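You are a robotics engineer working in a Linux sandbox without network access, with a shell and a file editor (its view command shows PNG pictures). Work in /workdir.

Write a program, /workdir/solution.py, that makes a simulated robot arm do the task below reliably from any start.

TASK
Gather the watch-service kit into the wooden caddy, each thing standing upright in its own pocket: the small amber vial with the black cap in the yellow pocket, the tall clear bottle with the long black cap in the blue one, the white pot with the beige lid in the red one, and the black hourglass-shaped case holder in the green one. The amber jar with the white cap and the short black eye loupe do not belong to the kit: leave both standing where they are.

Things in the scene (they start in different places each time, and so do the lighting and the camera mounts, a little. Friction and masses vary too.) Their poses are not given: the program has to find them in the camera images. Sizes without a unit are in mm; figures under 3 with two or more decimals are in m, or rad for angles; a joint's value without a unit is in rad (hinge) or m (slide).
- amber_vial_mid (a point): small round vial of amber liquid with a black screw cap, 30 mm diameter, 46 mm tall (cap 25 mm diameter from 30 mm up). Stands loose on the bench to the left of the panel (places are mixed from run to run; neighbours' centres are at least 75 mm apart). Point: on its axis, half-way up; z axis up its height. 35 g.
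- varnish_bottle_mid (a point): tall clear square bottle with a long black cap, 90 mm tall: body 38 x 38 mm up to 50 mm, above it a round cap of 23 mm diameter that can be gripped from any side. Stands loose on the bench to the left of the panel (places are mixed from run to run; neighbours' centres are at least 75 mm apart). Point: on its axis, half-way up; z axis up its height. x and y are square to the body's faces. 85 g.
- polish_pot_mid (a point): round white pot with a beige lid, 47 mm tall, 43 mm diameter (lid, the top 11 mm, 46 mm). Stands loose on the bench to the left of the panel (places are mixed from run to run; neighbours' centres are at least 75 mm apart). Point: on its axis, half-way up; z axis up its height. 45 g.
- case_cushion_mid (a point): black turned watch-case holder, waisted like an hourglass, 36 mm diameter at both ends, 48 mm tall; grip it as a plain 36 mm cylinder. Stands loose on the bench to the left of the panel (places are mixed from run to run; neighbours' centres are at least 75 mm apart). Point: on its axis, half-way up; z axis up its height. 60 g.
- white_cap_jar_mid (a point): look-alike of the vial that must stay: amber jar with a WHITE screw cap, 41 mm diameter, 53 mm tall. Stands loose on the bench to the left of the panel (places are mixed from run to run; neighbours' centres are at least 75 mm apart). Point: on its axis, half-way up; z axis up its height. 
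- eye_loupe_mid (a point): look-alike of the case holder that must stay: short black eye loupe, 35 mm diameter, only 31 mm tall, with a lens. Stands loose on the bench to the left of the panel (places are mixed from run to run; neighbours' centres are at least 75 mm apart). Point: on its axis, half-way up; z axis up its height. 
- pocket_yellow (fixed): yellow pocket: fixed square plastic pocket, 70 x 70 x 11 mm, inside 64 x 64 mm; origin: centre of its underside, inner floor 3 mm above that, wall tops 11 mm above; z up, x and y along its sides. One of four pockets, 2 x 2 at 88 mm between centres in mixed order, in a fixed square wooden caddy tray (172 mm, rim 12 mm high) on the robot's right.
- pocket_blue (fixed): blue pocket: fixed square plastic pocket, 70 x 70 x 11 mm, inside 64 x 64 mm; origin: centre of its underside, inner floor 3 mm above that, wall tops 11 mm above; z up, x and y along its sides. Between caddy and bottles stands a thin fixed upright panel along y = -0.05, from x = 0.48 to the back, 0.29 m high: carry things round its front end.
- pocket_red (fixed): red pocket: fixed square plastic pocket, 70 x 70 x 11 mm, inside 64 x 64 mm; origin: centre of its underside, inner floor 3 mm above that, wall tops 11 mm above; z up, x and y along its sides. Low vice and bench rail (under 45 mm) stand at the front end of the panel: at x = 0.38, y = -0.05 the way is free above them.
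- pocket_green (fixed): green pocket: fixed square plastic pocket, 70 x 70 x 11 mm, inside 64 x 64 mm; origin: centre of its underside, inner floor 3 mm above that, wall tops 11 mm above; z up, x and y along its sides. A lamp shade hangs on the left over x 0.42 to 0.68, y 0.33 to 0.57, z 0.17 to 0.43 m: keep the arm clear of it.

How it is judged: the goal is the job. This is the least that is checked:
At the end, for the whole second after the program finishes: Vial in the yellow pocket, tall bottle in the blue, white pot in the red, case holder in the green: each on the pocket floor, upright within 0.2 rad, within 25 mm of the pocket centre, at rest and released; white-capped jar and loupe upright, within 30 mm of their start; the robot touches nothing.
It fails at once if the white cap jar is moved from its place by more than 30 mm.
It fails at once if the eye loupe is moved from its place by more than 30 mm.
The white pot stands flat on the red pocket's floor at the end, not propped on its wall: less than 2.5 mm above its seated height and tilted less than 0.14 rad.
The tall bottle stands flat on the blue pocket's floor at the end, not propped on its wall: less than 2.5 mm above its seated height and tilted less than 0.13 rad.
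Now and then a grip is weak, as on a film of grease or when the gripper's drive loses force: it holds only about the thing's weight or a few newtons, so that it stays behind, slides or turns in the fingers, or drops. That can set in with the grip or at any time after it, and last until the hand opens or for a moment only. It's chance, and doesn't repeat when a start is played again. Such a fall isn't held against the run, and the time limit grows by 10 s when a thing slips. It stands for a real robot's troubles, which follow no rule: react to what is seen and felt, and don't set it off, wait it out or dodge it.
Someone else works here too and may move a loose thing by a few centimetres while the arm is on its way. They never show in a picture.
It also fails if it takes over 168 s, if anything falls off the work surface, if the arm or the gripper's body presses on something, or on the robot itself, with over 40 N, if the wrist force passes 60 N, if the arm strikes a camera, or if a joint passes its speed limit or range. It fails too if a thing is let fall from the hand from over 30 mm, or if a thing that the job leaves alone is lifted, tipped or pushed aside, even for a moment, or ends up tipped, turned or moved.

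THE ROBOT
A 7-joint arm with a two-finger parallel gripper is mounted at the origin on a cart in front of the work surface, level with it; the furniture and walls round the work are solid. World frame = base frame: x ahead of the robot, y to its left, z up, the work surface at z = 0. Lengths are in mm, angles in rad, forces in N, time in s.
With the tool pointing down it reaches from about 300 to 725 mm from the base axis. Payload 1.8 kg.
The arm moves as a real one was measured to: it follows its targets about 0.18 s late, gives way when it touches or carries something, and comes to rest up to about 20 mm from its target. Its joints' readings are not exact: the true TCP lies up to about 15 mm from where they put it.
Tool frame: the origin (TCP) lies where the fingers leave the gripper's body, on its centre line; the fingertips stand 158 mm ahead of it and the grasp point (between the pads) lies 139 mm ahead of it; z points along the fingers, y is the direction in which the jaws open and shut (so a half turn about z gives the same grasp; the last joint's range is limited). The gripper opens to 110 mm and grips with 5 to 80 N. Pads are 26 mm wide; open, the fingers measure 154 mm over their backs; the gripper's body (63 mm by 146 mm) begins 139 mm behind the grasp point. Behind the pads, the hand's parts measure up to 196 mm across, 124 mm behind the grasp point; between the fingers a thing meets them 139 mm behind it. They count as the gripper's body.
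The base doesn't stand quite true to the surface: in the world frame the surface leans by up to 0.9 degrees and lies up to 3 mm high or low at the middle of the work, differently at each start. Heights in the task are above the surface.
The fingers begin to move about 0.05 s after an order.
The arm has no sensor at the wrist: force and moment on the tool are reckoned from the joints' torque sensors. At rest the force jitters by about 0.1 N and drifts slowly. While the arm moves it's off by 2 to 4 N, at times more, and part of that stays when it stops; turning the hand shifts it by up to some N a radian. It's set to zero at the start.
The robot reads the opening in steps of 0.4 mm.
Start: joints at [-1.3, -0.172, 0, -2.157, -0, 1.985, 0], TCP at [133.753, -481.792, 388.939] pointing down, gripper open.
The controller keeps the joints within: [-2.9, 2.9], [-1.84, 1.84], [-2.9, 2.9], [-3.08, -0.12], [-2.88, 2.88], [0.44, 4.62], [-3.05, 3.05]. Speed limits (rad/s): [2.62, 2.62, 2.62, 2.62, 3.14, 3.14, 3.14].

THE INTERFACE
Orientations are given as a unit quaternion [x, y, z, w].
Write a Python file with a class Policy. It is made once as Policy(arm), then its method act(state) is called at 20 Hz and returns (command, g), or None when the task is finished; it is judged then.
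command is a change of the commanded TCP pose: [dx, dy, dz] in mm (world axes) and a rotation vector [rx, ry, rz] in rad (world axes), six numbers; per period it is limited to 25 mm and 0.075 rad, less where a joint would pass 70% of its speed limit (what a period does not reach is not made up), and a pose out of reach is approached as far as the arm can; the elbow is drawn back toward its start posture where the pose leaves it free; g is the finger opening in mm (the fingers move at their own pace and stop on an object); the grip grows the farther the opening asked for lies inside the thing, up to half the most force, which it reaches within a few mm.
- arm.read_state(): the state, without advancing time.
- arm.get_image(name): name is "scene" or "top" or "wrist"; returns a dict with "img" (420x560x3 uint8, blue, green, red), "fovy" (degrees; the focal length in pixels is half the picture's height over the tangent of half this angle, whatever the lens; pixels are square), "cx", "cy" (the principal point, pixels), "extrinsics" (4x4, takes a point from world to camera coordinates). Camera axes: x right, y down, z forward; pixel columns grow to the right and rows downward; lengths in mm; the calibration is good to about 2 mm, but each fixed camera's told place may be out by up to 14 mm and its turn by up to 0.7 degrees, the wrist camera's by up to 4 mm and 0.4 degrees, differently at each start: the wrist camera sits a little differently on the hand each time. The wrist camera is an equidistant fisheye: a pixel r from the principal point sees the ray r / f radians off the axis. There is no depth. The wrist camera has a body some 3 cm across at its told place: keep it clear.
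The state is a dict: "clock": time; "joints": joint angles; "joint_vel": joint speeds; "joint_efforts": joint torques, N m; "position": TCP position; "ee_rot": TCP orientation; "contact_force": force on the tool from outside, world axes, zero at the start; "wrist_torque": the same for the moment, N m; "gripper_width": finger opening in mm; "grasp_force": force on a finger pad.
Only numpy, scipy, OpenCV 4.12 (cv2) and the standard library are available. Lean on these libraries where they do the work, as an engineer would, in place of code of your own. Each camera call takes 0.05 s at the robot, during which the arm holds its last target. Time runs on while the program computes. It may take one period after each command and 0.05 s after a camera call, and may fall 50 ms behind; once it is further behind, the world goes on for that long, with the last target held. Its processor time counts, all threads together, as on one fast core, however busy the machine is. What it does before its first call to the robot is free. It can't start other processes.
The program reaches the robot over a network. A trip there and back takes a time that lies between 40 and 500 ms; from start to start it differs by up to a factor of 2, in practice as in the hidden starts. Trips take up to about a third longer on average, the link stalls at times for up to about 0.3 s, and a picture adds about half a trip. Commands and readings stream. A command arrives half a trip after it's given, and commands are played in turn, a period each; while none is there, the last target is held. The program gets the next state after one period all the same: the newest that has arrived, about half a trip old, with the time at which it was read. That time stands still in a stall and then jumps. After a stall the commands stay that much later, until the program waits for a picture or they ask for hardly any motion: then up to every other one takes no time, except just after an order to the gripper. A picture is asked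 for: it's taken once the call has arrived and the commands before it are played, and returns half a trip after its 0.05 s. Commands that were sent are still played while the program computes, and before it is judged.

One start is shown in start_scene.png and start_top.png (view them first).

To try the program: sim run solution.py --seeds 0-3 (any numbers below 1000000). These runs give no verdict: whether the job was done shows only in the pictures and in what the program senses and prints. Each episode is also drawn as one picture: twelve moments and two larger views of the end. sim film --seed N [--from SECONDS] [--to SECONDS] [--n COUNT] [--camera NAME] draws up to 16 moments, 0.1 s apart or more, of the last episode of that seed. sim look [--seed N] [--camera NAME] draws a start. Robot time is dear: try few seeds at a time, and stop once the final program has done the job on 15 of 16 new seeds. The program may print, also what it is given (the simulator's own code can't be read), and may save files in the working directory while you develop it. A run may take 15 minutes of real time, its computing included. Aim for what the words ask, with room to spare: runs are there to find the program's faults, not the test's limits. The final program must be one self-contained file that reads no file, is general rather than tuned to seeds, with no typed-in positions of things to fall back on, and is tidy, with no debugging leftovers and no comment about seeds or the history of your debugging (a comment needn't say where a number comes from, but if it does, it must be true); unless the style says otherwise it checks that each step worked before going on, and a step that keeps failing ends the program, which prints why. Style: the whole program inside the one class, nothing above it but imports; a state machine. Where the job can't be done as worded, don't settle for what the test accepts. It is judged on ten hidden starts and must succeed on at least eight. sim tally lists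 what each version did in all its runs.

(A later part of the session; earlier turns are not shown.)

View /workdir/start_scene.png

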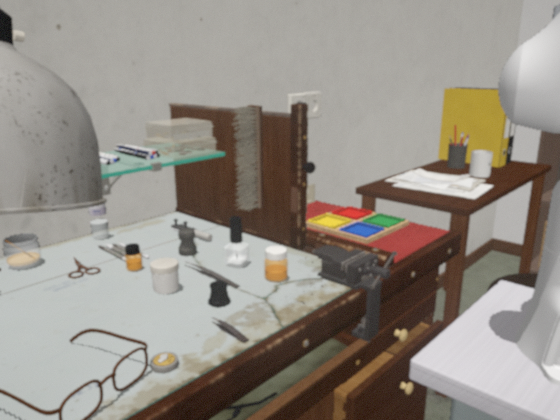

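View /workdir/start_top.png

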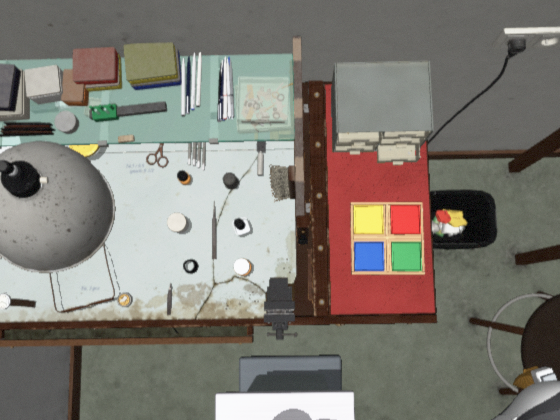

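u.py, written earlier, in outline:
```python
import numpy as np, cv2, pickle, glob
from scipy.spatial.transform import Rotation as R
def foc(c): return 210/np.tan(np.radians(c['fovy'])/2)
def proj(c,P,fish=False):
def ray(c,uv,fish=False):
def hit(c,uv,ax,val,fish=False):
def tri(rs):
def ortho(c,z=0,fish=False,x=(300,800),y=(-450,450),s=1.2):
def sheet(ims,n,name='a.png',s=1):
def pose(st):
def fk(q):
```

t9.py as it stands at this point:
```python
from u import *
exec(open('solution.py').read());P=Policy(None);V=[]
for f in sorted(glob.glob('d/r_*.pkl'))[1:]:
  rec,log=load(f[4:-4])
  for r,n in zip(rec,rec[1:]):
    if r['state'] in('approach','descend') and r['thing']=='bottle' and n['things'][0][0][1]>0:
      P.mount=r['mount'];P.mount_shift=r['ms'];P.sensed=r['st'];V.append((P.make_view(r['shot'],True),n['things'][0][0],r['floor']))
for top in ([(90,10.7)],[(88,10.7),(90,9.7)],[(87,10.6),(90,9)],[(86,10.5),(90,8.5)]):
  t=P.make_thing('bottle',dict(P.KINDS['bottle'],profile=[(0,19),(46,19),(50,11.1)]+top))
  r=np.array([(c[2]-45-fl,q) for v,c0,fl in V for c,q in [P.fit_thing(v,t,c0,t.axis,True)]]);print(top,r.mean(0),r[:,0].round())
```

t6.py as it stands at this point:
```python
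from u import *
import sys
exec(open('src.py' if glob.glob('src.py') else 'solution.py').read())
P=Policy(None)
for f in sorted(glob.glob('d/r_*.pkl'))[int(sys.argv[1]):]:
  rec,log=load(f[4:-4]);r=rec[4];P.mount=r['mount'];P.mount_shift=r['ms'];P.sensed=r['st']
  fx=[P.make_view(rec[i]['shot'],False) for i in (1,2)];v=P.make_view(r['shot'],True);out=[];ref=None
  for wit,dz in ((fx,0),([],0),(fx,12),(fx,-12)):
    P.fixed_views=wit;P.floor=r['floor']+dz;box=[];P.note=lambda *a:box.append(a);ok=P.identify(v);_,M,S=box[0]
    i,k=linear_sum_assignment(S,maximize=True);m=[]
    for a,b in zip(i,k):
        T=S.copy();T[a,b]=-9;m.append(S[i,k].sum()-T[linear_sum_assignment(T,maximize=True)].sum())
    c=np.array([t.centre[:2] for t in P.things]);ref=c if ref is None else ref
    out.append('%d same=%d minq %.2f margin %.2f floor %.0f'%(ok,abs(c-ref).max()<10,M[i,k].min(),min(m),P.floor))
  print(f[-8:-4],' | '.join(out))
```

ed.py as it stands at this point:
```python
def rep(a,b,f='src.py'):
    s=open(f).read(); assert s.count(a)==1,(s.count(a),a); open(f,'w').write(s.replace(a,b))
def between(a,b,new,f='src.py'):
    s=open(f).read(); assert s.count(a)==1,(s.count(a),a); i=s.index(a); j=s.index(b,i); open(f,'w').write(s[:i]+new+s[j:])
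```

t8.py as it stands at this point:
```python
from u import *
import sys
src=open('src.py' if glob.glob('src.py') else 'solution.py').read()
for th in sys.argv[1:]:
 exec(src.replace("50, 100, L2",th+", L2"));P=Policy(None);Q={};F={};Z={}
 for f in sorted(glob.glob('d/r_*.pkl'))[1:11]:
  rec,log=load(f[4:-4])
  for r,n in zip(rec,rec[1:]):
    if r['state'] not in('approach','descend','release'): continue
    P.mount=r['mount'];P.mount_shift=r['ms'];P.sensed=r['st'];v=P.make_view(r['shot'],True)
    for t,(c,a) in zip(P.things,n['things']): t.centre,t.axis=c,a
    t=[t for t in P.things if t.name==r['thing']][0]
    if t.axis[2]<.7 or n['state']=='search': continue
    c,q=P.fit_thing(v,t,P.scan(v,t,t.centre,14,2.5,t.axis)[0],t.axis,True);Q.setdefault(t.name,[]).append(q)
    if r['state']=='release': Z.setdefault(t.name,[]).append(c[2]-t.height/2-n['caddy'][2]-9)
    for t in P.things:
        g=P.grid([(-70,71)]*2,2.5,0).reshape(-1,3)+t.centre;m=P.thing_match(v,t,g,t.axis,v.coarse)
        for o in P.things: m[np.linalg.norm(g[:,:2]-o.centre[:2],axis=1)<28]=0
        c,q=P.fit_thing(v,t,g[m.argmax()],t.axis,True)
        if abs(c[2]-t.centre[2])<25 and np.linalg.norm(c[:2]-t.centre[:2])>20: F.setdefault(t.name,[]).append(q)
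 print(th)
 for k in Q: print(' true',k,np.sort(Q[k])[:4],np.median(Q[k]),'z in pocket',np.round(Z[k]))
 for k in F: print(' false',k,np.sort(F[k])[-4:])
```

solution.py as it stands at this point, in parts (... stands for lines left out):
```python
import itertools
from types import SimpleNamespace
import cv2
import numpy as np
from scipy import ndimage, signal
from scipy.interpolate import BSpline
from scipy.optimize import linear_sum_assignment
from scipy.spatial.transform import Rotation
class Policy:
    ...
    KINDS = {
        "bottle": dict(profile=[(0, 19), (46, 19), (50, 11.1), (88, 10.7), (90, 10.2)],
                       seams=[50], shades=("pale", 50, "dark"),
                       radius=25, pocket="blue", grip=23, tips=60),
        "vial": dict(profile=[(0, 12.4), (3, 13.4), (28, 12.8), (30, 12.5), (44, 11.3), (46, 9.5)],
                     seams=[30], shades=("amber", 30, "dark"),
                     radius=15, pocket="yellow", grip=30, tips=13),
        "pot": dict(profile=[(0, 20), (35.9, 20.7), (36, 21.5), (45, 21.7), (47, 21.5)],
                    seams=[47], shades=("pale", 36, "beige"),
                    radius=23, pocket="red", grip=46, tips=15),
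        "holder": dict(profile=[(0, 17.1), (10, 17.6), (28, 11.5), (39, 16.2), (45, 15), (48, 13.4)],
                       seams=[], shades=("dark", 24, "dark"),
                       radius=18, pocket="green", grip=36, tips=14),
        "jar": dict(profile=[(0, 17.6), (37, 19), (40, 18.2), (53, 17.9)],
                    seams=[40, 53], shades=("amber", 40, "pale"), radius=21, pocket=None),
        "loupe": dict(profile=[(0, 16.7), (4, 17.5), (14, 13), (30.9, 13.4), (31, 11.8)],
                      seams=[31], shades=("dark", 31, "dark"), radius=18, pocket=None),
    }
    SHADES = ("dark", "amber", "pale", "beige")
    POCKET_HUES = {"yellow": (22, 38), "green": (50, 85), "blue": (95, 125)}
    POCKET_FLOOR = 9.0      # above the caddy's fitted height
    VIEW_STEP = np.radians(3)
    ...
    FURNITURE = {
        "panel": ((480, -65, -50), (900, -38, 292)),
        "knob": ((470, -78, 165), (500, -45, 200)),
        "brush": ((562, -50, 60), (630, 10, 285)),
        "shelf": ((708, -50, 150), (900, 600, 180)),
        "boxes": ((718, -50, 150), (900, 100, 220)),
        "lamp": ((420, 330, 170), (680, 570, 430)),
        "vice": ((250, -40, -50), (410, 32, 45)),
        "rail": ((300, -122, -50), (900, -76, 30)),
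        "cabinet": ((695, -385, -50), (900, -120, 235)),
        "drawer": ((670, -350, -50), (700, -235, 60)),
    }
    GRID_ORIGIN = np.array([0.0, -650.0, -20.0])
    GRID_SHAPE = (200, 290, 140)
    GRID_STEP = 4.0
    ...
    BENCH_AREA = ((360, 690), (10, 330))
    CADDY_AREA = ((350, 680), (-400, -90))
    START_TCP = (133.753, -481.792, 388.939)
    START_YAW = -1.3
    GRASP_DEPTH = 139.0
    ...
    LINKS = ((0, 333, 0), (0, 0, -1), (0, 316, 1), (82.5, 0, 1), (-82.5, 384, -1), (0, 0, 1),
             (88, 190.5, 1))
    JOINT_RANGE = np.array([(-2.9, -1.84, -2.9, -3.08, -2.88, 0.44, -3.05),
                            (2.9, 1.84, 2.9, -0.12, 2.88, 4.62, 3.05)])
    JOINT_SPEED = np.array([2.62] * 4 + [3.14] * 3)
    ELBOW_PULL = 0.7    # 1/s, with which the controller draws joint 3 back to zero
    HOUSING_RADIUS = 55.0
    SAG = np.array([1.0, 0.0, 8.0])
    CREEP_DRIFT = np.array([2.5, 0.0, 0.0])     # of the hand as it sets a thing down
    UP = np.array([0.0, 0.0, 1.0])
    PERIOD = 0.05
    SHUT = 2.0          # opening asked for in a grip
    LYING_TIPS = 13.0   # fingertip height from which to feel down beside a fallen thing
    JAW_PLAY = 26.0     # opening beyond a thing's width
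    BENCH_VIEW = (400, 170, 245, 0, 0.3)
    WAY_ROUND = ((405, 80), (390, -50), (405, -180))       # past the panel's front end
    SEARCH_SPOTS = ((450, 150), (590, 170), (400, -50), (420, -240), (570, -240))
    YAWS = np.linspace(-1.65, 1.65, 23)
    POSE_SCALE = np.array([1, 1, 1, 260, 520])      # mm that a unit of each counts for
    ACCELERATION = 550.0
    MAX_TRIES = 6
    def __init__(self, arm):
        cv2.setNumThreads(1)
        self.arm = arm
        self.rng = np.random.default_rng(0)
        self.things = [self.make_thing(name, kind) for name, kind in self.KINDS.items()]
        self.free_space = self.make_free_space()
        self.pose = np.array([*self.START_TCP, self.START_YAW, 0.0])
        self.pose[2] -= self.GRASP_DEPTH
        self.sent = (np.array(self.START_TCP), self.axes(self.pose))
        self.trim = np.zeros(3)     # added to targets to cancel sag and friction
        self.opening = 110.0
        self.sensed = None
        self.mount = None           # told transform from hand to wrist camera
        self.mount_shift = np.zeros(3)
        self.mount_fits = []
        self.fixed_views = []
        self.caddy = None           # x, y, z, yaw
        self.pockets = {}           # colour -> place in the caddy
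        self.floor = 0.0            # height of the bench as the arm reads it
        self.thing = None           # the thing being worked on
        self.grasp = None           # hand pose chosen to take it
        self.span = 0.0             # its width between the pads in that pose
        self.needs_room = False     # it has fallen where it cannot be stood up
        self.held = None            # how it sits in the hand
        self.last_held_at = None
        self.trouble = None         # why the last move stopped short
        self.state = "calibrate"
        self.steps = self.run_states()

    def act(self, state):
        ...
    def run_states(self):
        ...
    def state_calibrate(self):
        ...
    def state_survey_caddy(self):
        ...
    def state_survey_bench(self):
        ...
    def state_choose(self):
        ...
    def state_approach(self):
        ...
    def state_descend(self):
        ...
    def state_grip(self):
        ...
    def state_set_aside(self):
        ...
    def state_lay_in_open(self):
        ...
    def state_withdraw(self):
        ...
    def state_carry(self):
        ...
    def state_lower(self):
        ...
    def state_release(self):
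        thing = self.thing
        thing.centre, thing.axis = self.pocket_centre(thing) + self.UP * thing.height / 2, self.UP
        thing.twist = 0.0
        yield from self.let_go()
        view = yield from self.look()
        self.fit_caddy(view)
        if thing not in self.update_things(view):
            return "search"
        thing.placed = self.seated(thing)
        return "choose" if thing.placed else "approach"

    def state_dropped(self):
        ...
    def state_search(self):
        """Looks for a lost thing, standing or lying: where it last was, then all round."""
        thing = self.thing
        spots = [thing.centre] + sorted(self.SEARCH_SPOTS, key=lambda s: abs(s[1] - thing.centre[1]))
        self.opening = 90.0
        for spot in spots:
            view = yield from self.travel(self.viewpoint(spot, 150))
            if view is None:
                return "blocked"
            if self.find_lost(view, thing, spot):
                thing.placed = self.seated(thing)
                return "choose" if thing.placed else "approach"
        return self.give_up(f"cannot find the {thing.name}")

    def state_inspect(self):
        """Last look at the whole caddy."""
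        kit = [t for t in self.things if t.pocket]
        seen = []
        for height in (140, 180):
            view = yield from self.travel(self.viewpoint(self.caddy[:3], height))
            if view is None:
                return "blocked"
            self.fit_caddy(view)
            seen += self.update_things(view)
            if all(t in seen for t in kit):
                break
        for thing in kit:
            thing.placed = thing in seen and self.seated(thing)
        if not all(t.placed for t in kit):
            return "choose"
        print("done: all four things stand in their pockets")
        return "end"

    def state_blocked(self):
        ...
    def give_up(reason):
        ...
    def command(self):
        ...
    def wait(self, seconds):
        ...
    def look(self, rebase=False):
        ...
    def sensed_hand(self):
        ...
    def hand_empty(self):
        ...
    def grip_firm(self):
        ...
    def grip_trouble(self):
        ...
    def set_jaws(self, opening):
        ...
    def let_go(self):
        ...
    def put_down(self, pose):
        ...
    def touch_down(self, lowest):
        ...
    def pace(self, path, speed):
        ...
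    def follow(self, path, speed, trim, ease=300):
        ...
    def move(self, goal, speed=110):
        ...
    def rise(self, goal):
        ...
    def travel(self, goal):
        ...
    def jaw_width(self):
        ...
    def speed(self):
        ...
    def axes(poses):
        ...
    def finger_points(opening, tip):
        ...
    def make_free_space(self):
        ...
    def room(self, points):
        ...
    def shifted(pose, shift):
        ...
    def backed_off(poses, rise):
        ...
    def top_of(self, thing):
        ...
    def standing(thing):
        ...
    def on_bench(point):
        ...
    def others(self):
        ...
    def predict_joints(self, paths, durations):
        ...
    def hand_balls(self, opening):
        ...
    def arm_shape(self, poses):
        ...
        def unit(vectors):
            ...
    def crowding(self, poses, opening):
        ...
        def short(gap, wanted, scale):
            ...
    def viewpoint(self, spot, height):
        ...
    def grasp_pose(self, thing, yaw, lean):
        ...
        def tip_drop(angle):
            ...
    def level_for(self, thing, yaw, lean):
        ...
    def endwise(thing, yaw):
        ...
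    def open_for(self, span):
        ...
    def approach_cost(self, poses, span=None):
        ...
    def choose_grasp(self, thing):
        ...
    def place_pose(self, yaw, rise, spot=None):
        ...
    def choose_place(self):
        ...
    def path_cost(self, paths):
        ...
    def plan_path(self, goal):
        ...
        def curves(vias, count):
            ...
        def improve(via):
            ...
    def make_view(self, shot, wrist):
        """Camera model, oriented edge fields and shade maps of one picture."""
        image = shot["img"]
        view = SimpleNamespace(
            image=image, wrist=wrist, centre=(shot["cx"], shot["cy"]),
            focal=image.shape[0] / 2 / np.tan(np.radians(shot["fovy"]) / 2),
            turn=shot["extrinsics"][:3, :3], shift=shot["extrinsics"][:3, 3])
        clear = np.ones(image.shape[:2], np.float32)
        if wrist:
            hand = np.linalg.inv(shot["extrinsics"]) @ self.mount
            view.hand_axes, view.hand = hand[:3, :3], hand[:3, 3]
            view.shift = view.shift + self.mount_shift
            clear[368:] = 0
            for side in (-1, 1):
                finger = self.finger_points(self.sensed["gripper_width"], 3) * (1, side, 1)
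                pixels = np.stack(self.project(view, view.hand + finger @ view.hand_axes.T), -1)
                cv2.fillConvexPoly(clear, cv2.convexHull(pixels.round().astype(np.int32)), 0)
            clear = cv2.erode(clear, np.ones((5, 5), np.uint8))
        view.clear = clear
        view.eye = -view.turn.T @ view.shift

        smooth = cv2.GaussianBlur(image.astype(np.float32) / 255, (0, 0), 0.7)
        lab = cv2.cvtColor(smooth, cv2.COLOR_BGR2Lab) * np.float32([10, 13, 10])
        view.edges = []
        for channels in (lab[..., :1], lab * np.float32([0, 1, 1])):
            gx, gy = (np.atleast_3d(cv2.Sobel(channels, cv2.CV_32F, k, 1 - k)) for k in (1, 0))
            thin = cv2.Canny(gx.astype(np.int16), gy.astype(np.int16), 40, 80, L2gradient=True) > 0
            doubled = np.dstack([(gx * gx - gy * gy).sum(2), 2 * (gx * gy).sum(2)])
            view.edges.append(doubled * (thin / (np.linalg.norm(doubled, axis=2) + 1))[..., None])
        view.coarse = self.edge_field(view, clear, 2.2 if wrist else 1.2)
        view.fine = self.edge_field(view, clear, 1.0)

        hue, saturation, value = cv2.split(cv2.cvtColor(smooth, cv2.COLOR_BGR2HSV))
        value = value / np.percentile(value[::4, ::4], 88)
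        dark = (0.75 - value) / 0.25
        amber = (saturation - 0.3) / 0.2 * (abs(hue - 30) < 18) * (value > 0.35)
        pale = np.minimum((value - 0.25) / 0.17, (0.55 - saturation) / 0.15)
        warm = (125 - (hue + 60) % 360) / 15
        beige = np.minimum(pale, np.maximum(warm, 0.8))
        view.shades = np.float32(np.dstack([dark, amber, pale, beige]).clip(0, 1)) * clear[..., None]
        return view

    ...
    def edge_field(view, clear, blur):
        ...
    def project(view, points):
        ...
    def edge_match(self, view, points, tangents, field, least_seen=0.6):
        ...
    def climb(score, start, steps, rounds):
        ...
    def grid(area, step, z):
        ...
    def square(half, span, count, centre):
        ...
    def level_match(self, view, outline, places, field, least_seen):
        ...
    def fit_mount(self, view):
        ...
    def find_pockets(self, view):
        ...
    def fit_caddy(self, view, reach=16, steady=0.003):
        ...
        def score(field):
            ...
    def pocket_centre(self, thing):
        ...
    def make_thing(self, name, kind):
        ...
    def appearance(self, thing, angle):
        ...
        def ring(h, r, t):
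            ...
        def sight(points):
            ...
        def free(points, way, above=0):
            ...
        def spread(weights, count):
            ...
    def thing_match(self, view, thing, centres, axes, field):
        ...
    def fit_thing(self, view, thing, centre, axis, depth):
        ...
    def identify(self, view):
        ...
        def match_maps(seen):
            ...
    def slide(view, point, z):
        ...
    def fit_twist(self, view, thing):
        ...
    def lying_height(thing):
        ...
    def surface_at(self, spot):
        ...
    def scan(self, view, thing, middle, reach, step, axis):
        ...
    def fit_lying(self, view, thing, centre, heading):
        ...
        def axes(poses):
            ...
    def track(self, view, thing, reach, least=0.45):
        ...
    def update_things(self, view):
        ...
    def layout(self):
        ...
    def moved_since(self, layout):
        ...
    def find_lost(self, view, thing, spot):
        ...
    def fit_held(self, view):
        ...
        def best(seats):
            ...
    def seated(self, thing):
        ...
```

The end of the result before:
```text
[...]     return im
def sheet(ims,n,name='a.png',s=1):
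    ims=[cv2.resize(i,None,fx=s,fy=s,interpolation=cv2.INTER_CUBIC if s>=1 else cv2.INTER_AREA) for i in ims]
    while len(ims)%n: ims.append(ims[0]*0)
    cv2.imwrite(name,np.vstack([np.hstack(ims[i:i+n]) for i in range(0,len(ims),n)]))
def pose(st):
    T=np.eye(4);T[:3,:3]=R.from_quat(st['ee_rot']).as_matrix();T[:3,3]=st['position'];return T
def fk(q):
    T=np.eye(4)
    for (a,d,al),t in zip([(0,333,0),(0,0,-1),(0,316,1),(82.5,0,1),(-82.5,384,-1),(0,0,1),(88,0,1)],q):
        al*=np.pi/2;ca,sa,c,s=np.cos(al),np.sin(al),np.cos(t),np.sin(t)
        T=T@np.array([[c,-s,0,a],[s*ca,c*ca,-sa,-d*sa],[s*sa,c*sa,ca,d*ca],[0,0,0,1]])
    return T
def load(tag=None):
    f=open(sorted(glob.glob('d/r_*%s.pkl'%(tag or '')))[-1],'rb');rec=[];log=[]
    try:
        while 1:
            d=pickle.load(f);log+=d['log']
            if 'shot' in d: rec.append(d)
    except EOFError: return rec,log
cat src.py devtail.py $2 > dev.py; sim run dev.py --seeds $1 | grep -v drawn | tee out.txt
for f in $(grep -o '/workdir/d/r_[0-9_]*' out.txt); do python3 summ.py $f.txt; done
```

```bash
cd /workdir && ls d/*.pkl; cat > t9.py <<'E'
from u import *
import sys
src=open('src.py').read()
old="dark = (0.75 - value) / 0.25"
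for new in [old,"dark = (0.95 - value) / 0.25","dark = np.maximum((0.75 - value) / 0.25, np.minimum((1.15 - value) / 0.25,(0.35-saturation)/0.15).clip(None,0.9))"]:
 exec(src.replace(old,new));P=Policy(None);print(new)
 rec,log=load('2733');out=[];ims=[]
 for r,n in zip(rec,rec[1:]):
    if r['state'] not in('approach','descend','release','inspect','search'): continue
    P.mount=r['mount'];P.mount_shift=r['ms'];P.sensed=r['st']
    for t,(c,a) in zip(P.things,n['things']): t.centre,t.axis=c,a
    t=P.things[3]
    if t.centre[1]>-50 or r['st']['position'][1]>-50: continue
    v=P.make_view(r['shot'],True)
    c,q=P.fit_thing(v,t,P.scan(v,t,t.centre,14,2.5,t.axis)[0],t.axis,True);out.append((r['state'][:4],round(float(q),2)))
    u_,v_=map(int,P.project(v,t.centre));ims.append(cv2.getRectSubPix(v.image,(100,100),(u_,v_)))
 print(out)
sheet(ims,4,s=3)
E
OMP_NUM_THREADS=1 python3 t9.py
```

View /workdir/a.png

```text
d/p0_0_946.pkl
d/p1_0_1014.pkl
d/p2_0_1195.pkl
d/r_1799217076_1287.pkl
d/r_1799217454_1361.pkl
d/r_1799217454_1363.pkl
d/r_1799217454_1365.pkl
d/r_1799218087_1604.pkl
d/r_1799218087_1606.pkl
d/r_1799218087_1607.pkl
d/r_1799218087_1610.pkl
d/r_1799218659_1821.pkl
d/r_1799218659_1822.pkl
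d/r_1799218659_1825.pkl
d/r_1799219200_1964.pkl
d/r_1799219200_1965.pkl
d/r_1799219200_1966.pkl
d/r_1799219876_2179.pkl
d/r_1799219876_2180.pkl
d/r_1799220325_2408.pkl
d/r_1799221089_2733.pkl
d/r_1799221089_2734.pkl
dark = (0.75 - value) / 0.25
[('rele', 0.34), ('sear', 0.88), ('rele', 0.22), ('rele', 0.87), ('rele', 0.75), ('insp', 0.35), ('insp', 0.19), ('appr', 0.37), ('sear', 0.77), ('insp', 0.45), ('insp', 0.09), ('appr', 0.36), ('sear', 0.81), ('insp', 0.43), ('insp', 0.1), ('appr', 0.37), ('sear', 0.82)]
dark = (0.95 - value) / 0.25
[('rele', 0.97), ('sear', 0.96), ('rele', 0.92), ('rele', 0.93), ('rele', 1.01), ('insp', 0.95), ('insp', 1.01), ('appr', 1.0), ('sear', 0.99), ('insp', 0.97), ('insp', 1.01), ('appr', 0.99), ('sear', 0.98), ('insp', 0.95), ('insp', 1.02), ('appr', 1.01), ('sear', 0.98)]
dark = np.maximum((0.75 - value) / 0.25, np.minimum((1.15 - value) / 0.25,(0.35-saturation)/0.15).clip(None,0.9))
[('rele', 0.79), ('sear', 0.93), ('rele', 0.36), ('rele', 0.87), ('rele', 0.93), ('insp', 0.53), ('insp', 0.51), ('appr', 0.82), ('sear', 0.91), ('insp', 0.64), ('insp', 0.39), ('appr', 0.82), ('sear', 0.91), ('insp', 0.63), ('insp', 0.4), ('appr', 0.83), ('sear', 0.91)]
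```

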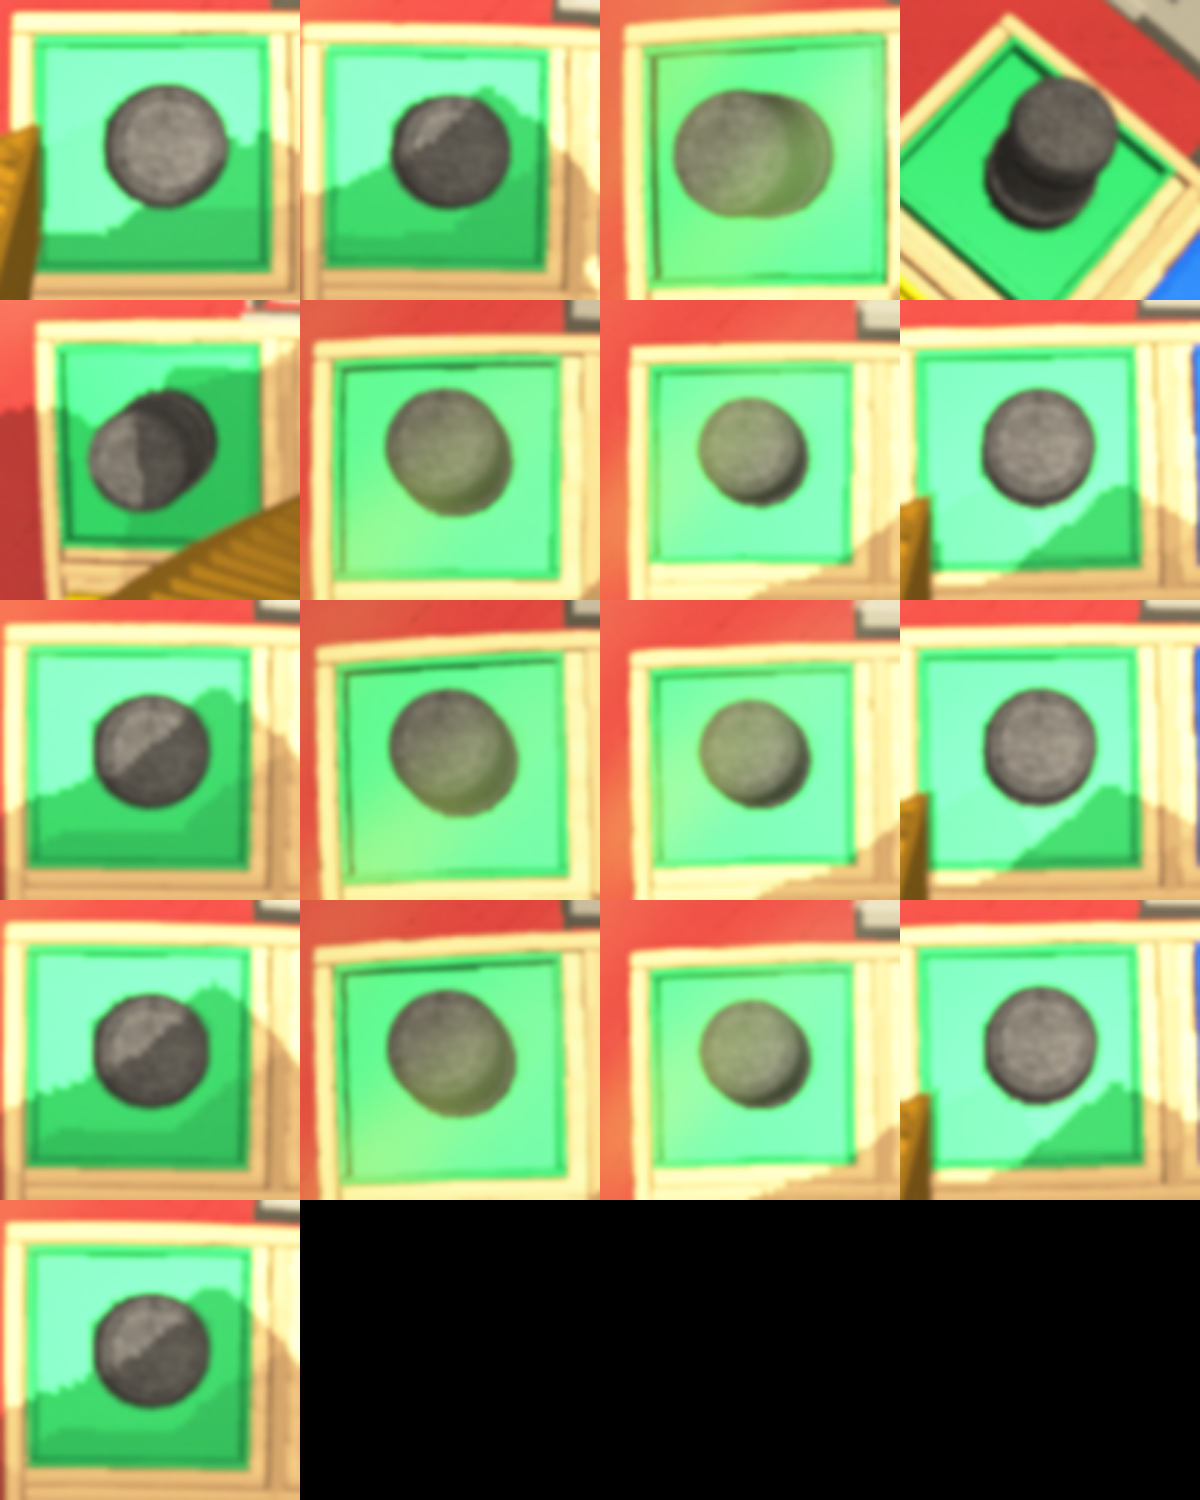

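```bash
cd /workdir && export OMP_NUM_THREADS=1; sed -i 's/exec(src.replace("50, 100, L2",th+", L2"))/exec(src.replace("(0.75 - value)","("+th+" - value)"))/' t8.py
sed "s/^exec(open(.*/exec(open('src.py').read().replace('(0.75 - value)','(0.95 - value)'))/" t6.py > t6b.py
python3 t6.py 1 > o1 & python3 t6b.py 1 > o2 & python3 t8.py 0.75 > o3 & python3 t8.py 0.95 > o4; wait; cut -c1-130 o1; echo; cut -c1-130 o2; cat o3 o4
python3 - <<'E'
from u import *
for f in sorted(glob.glob('d/r_*.pkl')):
  rec,log=load(f[4:-4]);a=[[],[]]
  for r in rec[3:]:
    v=r['shot']['img'].max(2)[::4,::4]/255
    a[int(r['st']['position'][1]>-50)].append((np.percentile(v,88),(v>.98).mean()))
  print(f[-8:-4],[np.median(x,0) for x in a])
E
```

```text
1361 1 same=1 minq 0.67 margin 2.01 floor 2 | 1 same=1 minq 0.67 margin 1.06 floor 2 | 1 same=1 minq 0.69 margin 2.05 floor 7 | 1 
1363 1 same=1 minq 0.75 margin 1.93 floor 0 | 1 same=1 minq 0.75 margin 1.01 floor 0 | 1 same=1 minq 0.72 margin 1.77 floor 3 | 1 
1365 1 same=1 minq 0.77 margin 2.19 floor -3 | 1 same=1 minq 0.77 margin 1.10 floor -3 | 1 same=1 minq 0.73 margin 2.00 floor -3 |
1604 1 same=1 minq 0.77 margin 2.05 floor 0 | 1 same=1 minq 0.77 margin 1.07 floor 0 | 1 same=1 minq 0.73 margin 1.87 floor 2 | 1 
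1606 1 same=1 minq 0.71 margin 1.93 floor 1 | 1 same=1 minq 0.71 margin 1.02 floor 1 | 1 same=1 minq 0.59 margin 1.69 floor 4 | 1 
1607 1 same=1 minq 0.74 margin 2.22 floor -2 | 1 same=1 minq 0.74 margin 1.12 floor -2 | 1 same=1 minq 0.72 margin 2.08 floor 0 | 
1610 1 same=1 minq 0.54 margin 1.18 floor -2 | 1 same=1 minq 0.54 margin 0.42 floor -2 | 1 same=1 minq 0.55 margin 1.02 floor -0 |
1821 1 same=1 minq 0.78 margin 1.84 floor 1 | 1 same=1 minq 0.78 margin 0.99 floor 1 | 1 same=1 minq 0.73 margin 1.64 floor 2 | 1 
1822 1 same=1 minq 0.75 margin 2.26 floor 1 | 1 same=1 minq 0.75 margin 1.09 floor 1 | 1 same=1 minq 0.72 margin 1.93 floor 3 | 1 
1825 1 same=1 minq 0.68 margin 1.38 floor 1 | 1 same=1 minq 0.68 margin 0.68 floor 1 | 1 same=1 minq 0.67 margin 1.29 floor 1 | 1 
1964 1 same=1 minq 0.78 margin 1.76 floor 1 | 1 same=1 minq 0.78 margin 0.95 floor 1 | 1 same=1 minq 0.74 margin 1.63 floor 3 | 1 
1965 1 same=1 minq 0.69 margin 1.43 floor 1 | 1 same=1 minq 0.69 margin 0.77 floor 1 | 1 same=1 minq 0.68 margin 1.34 floor 1 | 1 
1966 1 same=1 minq 0.75 margin 2.24 floor 0 | 1 same=1 minq 0.75 margin 1.07 floor 0 | 1 same=1 minq 0.72 margin 1.90 floor 3 | 1 
2179 1 same=1 minq 0.71 margin 1.89 floor 1 | 1 same=1 minq 0.71 margin 0.97 floor 1 | 1 same=1 minq 0.67 margin 1.62 floor 5 | 1 
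2180 1 same=1 minq 0.71 margin 2.38 floor 1 | 1 same=1 minq 0.71 margin 1.20 floor 1 | 1 same=1 minq 0.69 margin 2.14 floor 1 | 1 
2408 1 same=1 minq 0.74 margin 1.72 floor -7 | 1 same=1 minq 0.74 margin 0.87 floor -7 | 1 same=1 minq 0.65 margin 1.56 floor -7 |
2733 1 same=1 minq 0.68 margin 1.63 floor -2 | 1 same=1 minq 0.68 margin 0.65 floor -2 | 1 same=1 minq 0.65 margin 1.45 floor -1 |
2734 1 same=1 minq 0.79 margin 2.07 floor -1 | 1 same=1 minq 0.79 margin 1.32 floor -1 | 1 same=1 minq 0.77 margin 2.21 floor 1 | 

1361 1 same=1 minq 0.79 margin 2.31 floor 2 | 1 same=1 minq 0.79 margin 1.29 floor 2 | 1 same=1 minq 0.81 margin 2.23 floor 8 | 1 
1363 1 same=1 minq 0.79 margin 1.93 floor 1 | 1 same=1 minq 0.79 margin 1.01 floor 1 | 1 same=1 minq 0.76 margin 1.77 floor 4 | 1 
1365 1 same=1 minq 0.77 margin 2.19 floor -3 | 1 same=1 minq 0.77 margin 1.10 floor -3 | 1 same=1 minq 0.75 margin 2.00 floor -3 |
1604 1 same=1 minq 0.81 margin 2.05 floor 1 | 1 same=1 minq 0.81 margin 1.07 floor 1 | 1 same=1 minq 0.78 margin 1.87 floor 2 | 1 
1606 1 same=1 minq 0.72 margin 1.93 floor 1 | 1 same=1 minq 0.72 margin 1.25 floor 1 | 1 same=1 minq 0.63 margin 1.69 floor 4 | 1 
1607 1 same=1 minq 0.74 margin 2.22 floor -2 | 1 same=1 minq 0.74 margin 1.12 floor -2 | 1 same=1 minq 0.74 margin 2.08 floor 0 | 
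1610 1 same=1 minq 0.54 margin 1.18 floor -2 | 1 same=1 minq 0.54 margin 0.72 floor -2 | 1 same=1 minq 0.55 margin 1.02 floor 6 | 
1821 1 same=1 minq 0.78 margin 1.84 floor 1 | 1 same=1 minq 0.78 margin 0.99 floor 1 | 1 same=1 minq 0.73 margin 1.64 floor 2 | 1 
1822 1 same=1 minq 0.80 margin 2.21 floor 0 | 1 same=1 minq 0.80 margin 1.19 floor 0 | 1 same=1 minq 0.75 margin 2.08 floor 3 | 1 
1825 1 same=1 minq 0.68 margin 1.38 floor 1 | 1 same=1 minq 0.68 margin 0.68 floor 1 | 1 same=1 minq 0.68 margin 1.29 floor 1 | 1 
1964 1 same=1 minq 0.78 margin 1.76 floor 1 | 1 same=1 minq 0.78 margin 0.95 floor 1 | 1 same=1 minq 0.74 margin 1.63 floor 3 | 1 
1965 1 same=1 minq 0.69 margin 1.43 floor 0 | 1 same=1 minq 0.69 margin 0.77 floor 0 | 1 same=1 minq 0.68 margin 1.34 floor 0 | 1 
1966 1 same=1 minq 0.79 margin 2.18 floor 0 | 1 same=1 minq 0.79 margin 1.13 floor 0 | 1 same=1 minq 0.74 margin 2.05 floor 4 | 1 
2179 1 same=1 minq 0.72 margin 1.89 floor 1 | 1 same=1 minq 0.72 margin 0.97 floor 1 | 1 same=1 minq 0.67 margin 1.62 floor 3 | 1 
2180 1 same=1 minq 0.82 margin 2.12 floor 1 | 1 same=1 minq 0.82 margin 0.97 floor 1 | 1 same=1 minq 0.77 margin 2.03 floor 3 | 1 
2408 1 same=1 minq 0.75 margin 1.72 floor -7 | 1 same=1 minq 0.75 margin 0.87 floor -7 | 1 same=1 minq 0.68 margin 1.56 floor -7 |
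2733 1 same=1 minq 0.68 margin 1.64 floor -2 | 1 same=1 minq 0.68 margin 0.65 floor -2 | 1 same=1 minq 0.65 margin 1.45 floor -1 |
2734 1 same=1 minq 0.79 margin 2.14 floor -1 | 1 same=1 minq 0.79 margin 1.02 floor -1 | 1 same=1 minq 0.78 margin 2.02 floor 1 | 
0.75
 true vial [0.673 0.755 0.769 0.775] 0.85602635 z in pocket [  5. -11.  -7.   1.  -7.  -8.   2.]
 true holder [0.526 0.724 0.827 0.856] 0.9411391 z in pocket [-2. -1.  0. -6. -4. -1.]
 true pot [0.674 0.808 0.812 0.816] 0.8793336 z in pocket [6. 2. 7. 6. 3. 0.]
 true bottle [0.105 0.796 0.877 0.881] 0.90598696 z in pocket [  8.  -2.  -3.  -2. -16.  -9.]
 false bottle [0.392 0.398 0.453 0.482]
 false pot [0.401 0.408 0.419 0.423]
 false loupe [0.357 0.36  0.407 0.523]
 false vial [0.265 0.283 0.3   0.384]
 false jar [0.389 0.39  0.39  0.408]
 false holder [0.384 0.389 0.435 0.444]
0.95
 true vial [0.673 0.753 0.769 0.775] 0.8564472 z in pocket [  6. -11.  -7.   1.  -7.  -8.   2.]
 true holder [0.83  0.866 0.898 0.922] 0.94768476 z in pocket [-3. -1.  0. -6. -3. -1.]
 true pot [0.674 0.808 0.812 0.816] 0.8793336 z in pocket [6. 2. 7. 6. 3. 0.]
 true bottle [0.208 0.796 0.881 0.884] 0.90598696 z in pocket [ 23.  -2.  -3.  -2. -16.  -9.]
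 false bottle [0.477 0.495 0.501 0.531]
 false pot [0.401 0.408 0.419 0.423]
 false loupe [0.365 0.379 0.407 0.523]
 false vial [0.321 0.349 0.35  0.386]
 false jar [0.389 0.39  0.39  0.408]
 false holder [0.457 0.483 0.593 0.593]
1287 [array([0.949, 0.076]), array([0.827, 0.   ])]
1361 [array([0.933, 0.043]), array([0.8, 0. ])]
1363 [array([0.914, 0.072]), array([0.82 , 0.006])]
1365 [array([0.953, 0.061]), array([0.933, 0.015])]
1604 [array([0.91, 0.05]), array([0.804, 0.002])]
1606 [array([0.914, 0.04 ]), array([0.851, 0.   ])]
1607 [array([0.875, 0.046]), array([0.863, 0.002])]
1610 [array([0.92 , 0.063]), array([0.941, 0.005])]
1821 [array([0.902, 0.04 ]), array([0.776, 0.   ])]
1822 [array([0.933, 0.033]), array([0.863, 0.   ])]
1825 [array([0.918, 0.053]), array([0.953, 0.   ])]
1964 [array([0.896, 0.054]), array([0.69, 0.  ])]
1965 [array([0.941, 0.045]), array([0.945, 0.   ])]
1966 [array([0.916, 0.031]), array([0.898, 0.002])]
2179 [array([0.922, 0.013]), array([0.767, 0.   ])]
2180 [array([0.914, 0.049]), array([0.875, 0.   ])]
2408 [array([0.878, 0.058]), array([0.867, 0.002])]
2733 [array([0.929, 0.056]), array([0.898, 0.   ])]
2734 [array([0.914, 0.063]), array([0.784, 0.001])]
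```

```bash
cd /workdir && python3 - <<'E'
from ed import *
rep("dark = (0.75 - value) / 0.25","dark = (0.92 - value) / 0.25    # glare turns black to mid grey")
rep("""        self.trouble = None         # why the last move stopped short
""","""        self.trouble = None         # why the last move stopped short
        self.inspected = []         # things seen again since the hand last let go of one
""")
rep("""        thing.twist = 0.0
        yield from self.let_go()
""","""        thing.twist, self.inspected = 0.0, []
        yield from self.let_go()
""")
rep("""            if self.find_lost(view, thing, spot):
""","""            if self.find_lost(view, thing, spot):
                self.inspected.append(thing)
""")
rep("""        seen = []
        for height""","""        for height""")
rep("""            seen += self.update_things(view)
            if all(t in seen for t in kit):""","""            self.inspected += self.update_things(view)
            if all(t in self.inspected for t in kit):""")
rep("thing.placed = thing in seen and","thing.placed = thing in self.inspected and")
E
for t in 2179 2180 2408 2733 2734; do echo $t; grep seated d/r_*$t.txt | cut -c1-90 | head -12; done
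```

```text
2179
22.62 seated vial [-239.39  170.6    10.  ]
62.42 seated vial [-0.89  8.4  23.85]
79.68 seated bottle [-83.35 168.5   14.  ]
88.63 seated bottle [-77.38 167.68  14.  ]
97.33 seated bottle [-77.73 167.71  14.  ]
106.08 seated bottle [-83.35 168.5   14.  ]
114.74 seated bottle [-77.73 167.71  14.  ]
123.54 seated bottle [-57.55 166.68  40.  ]
2180
38.79 seated pot [-0.32 -0.88 23.5 ]
53.27 seated vial [-136.89  225.58   10.  ]
60.52 seated vial [-136.56  226.36   10.  ]
107.48 seated vial [ 1.24 -1.52 23.25]
131.28 seated bottle [-206.19   92.63   14.  ]
170.21 seated bottle [-4.48 -0.02 44.88]
2408
25.18 seated pot [ 1.42 -0.41 23.74]
2733
44.51 seated holder [-0.18 -6.35 24.  ]
64.10 seated pot [-0.03 -1.57 24.69]
84.54 seated vial [ 3.14  2.68 21.05]
103.22 seated bottle [-5.19  2.85 41.71]
107.26 seated bottle [-3.04  0.27 36.21]
107.26 seated vial [ 0.21  3.23 17.15]
107.26 seated pot [ 0.23 -1.69 24.12]
112.07 seated holder [ 1.8  -0.59 24.  ]
116.13 seated bottle [-2.84 -0.87 32.31]
116.13 seated vial [-0.2   3.05 14.81]
116.13 seated pot [-0.13 -1.49 24.35]
120.95 seated holder [ 1.64 -1.   24.  ]
2734
25.52 seated holder [ 2.24  0.15 23.96]
44.01 seated pot [ 0.3   0.07 24.95]
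62.79 seated bottle [ 4.48  1.41 42.16]
83.07 seated vial [ 3.41 -0.72 19.57]
85.78 seated bottle [ 6.35 -0.16 41.1 ]
85.78 seated vial [ 4.37  0.38 19.2 ]
85.78 seated pot [ 0.78 -0.94 25.24]
85.78 seated holder [ 1.33 -1.02 18.49]
```

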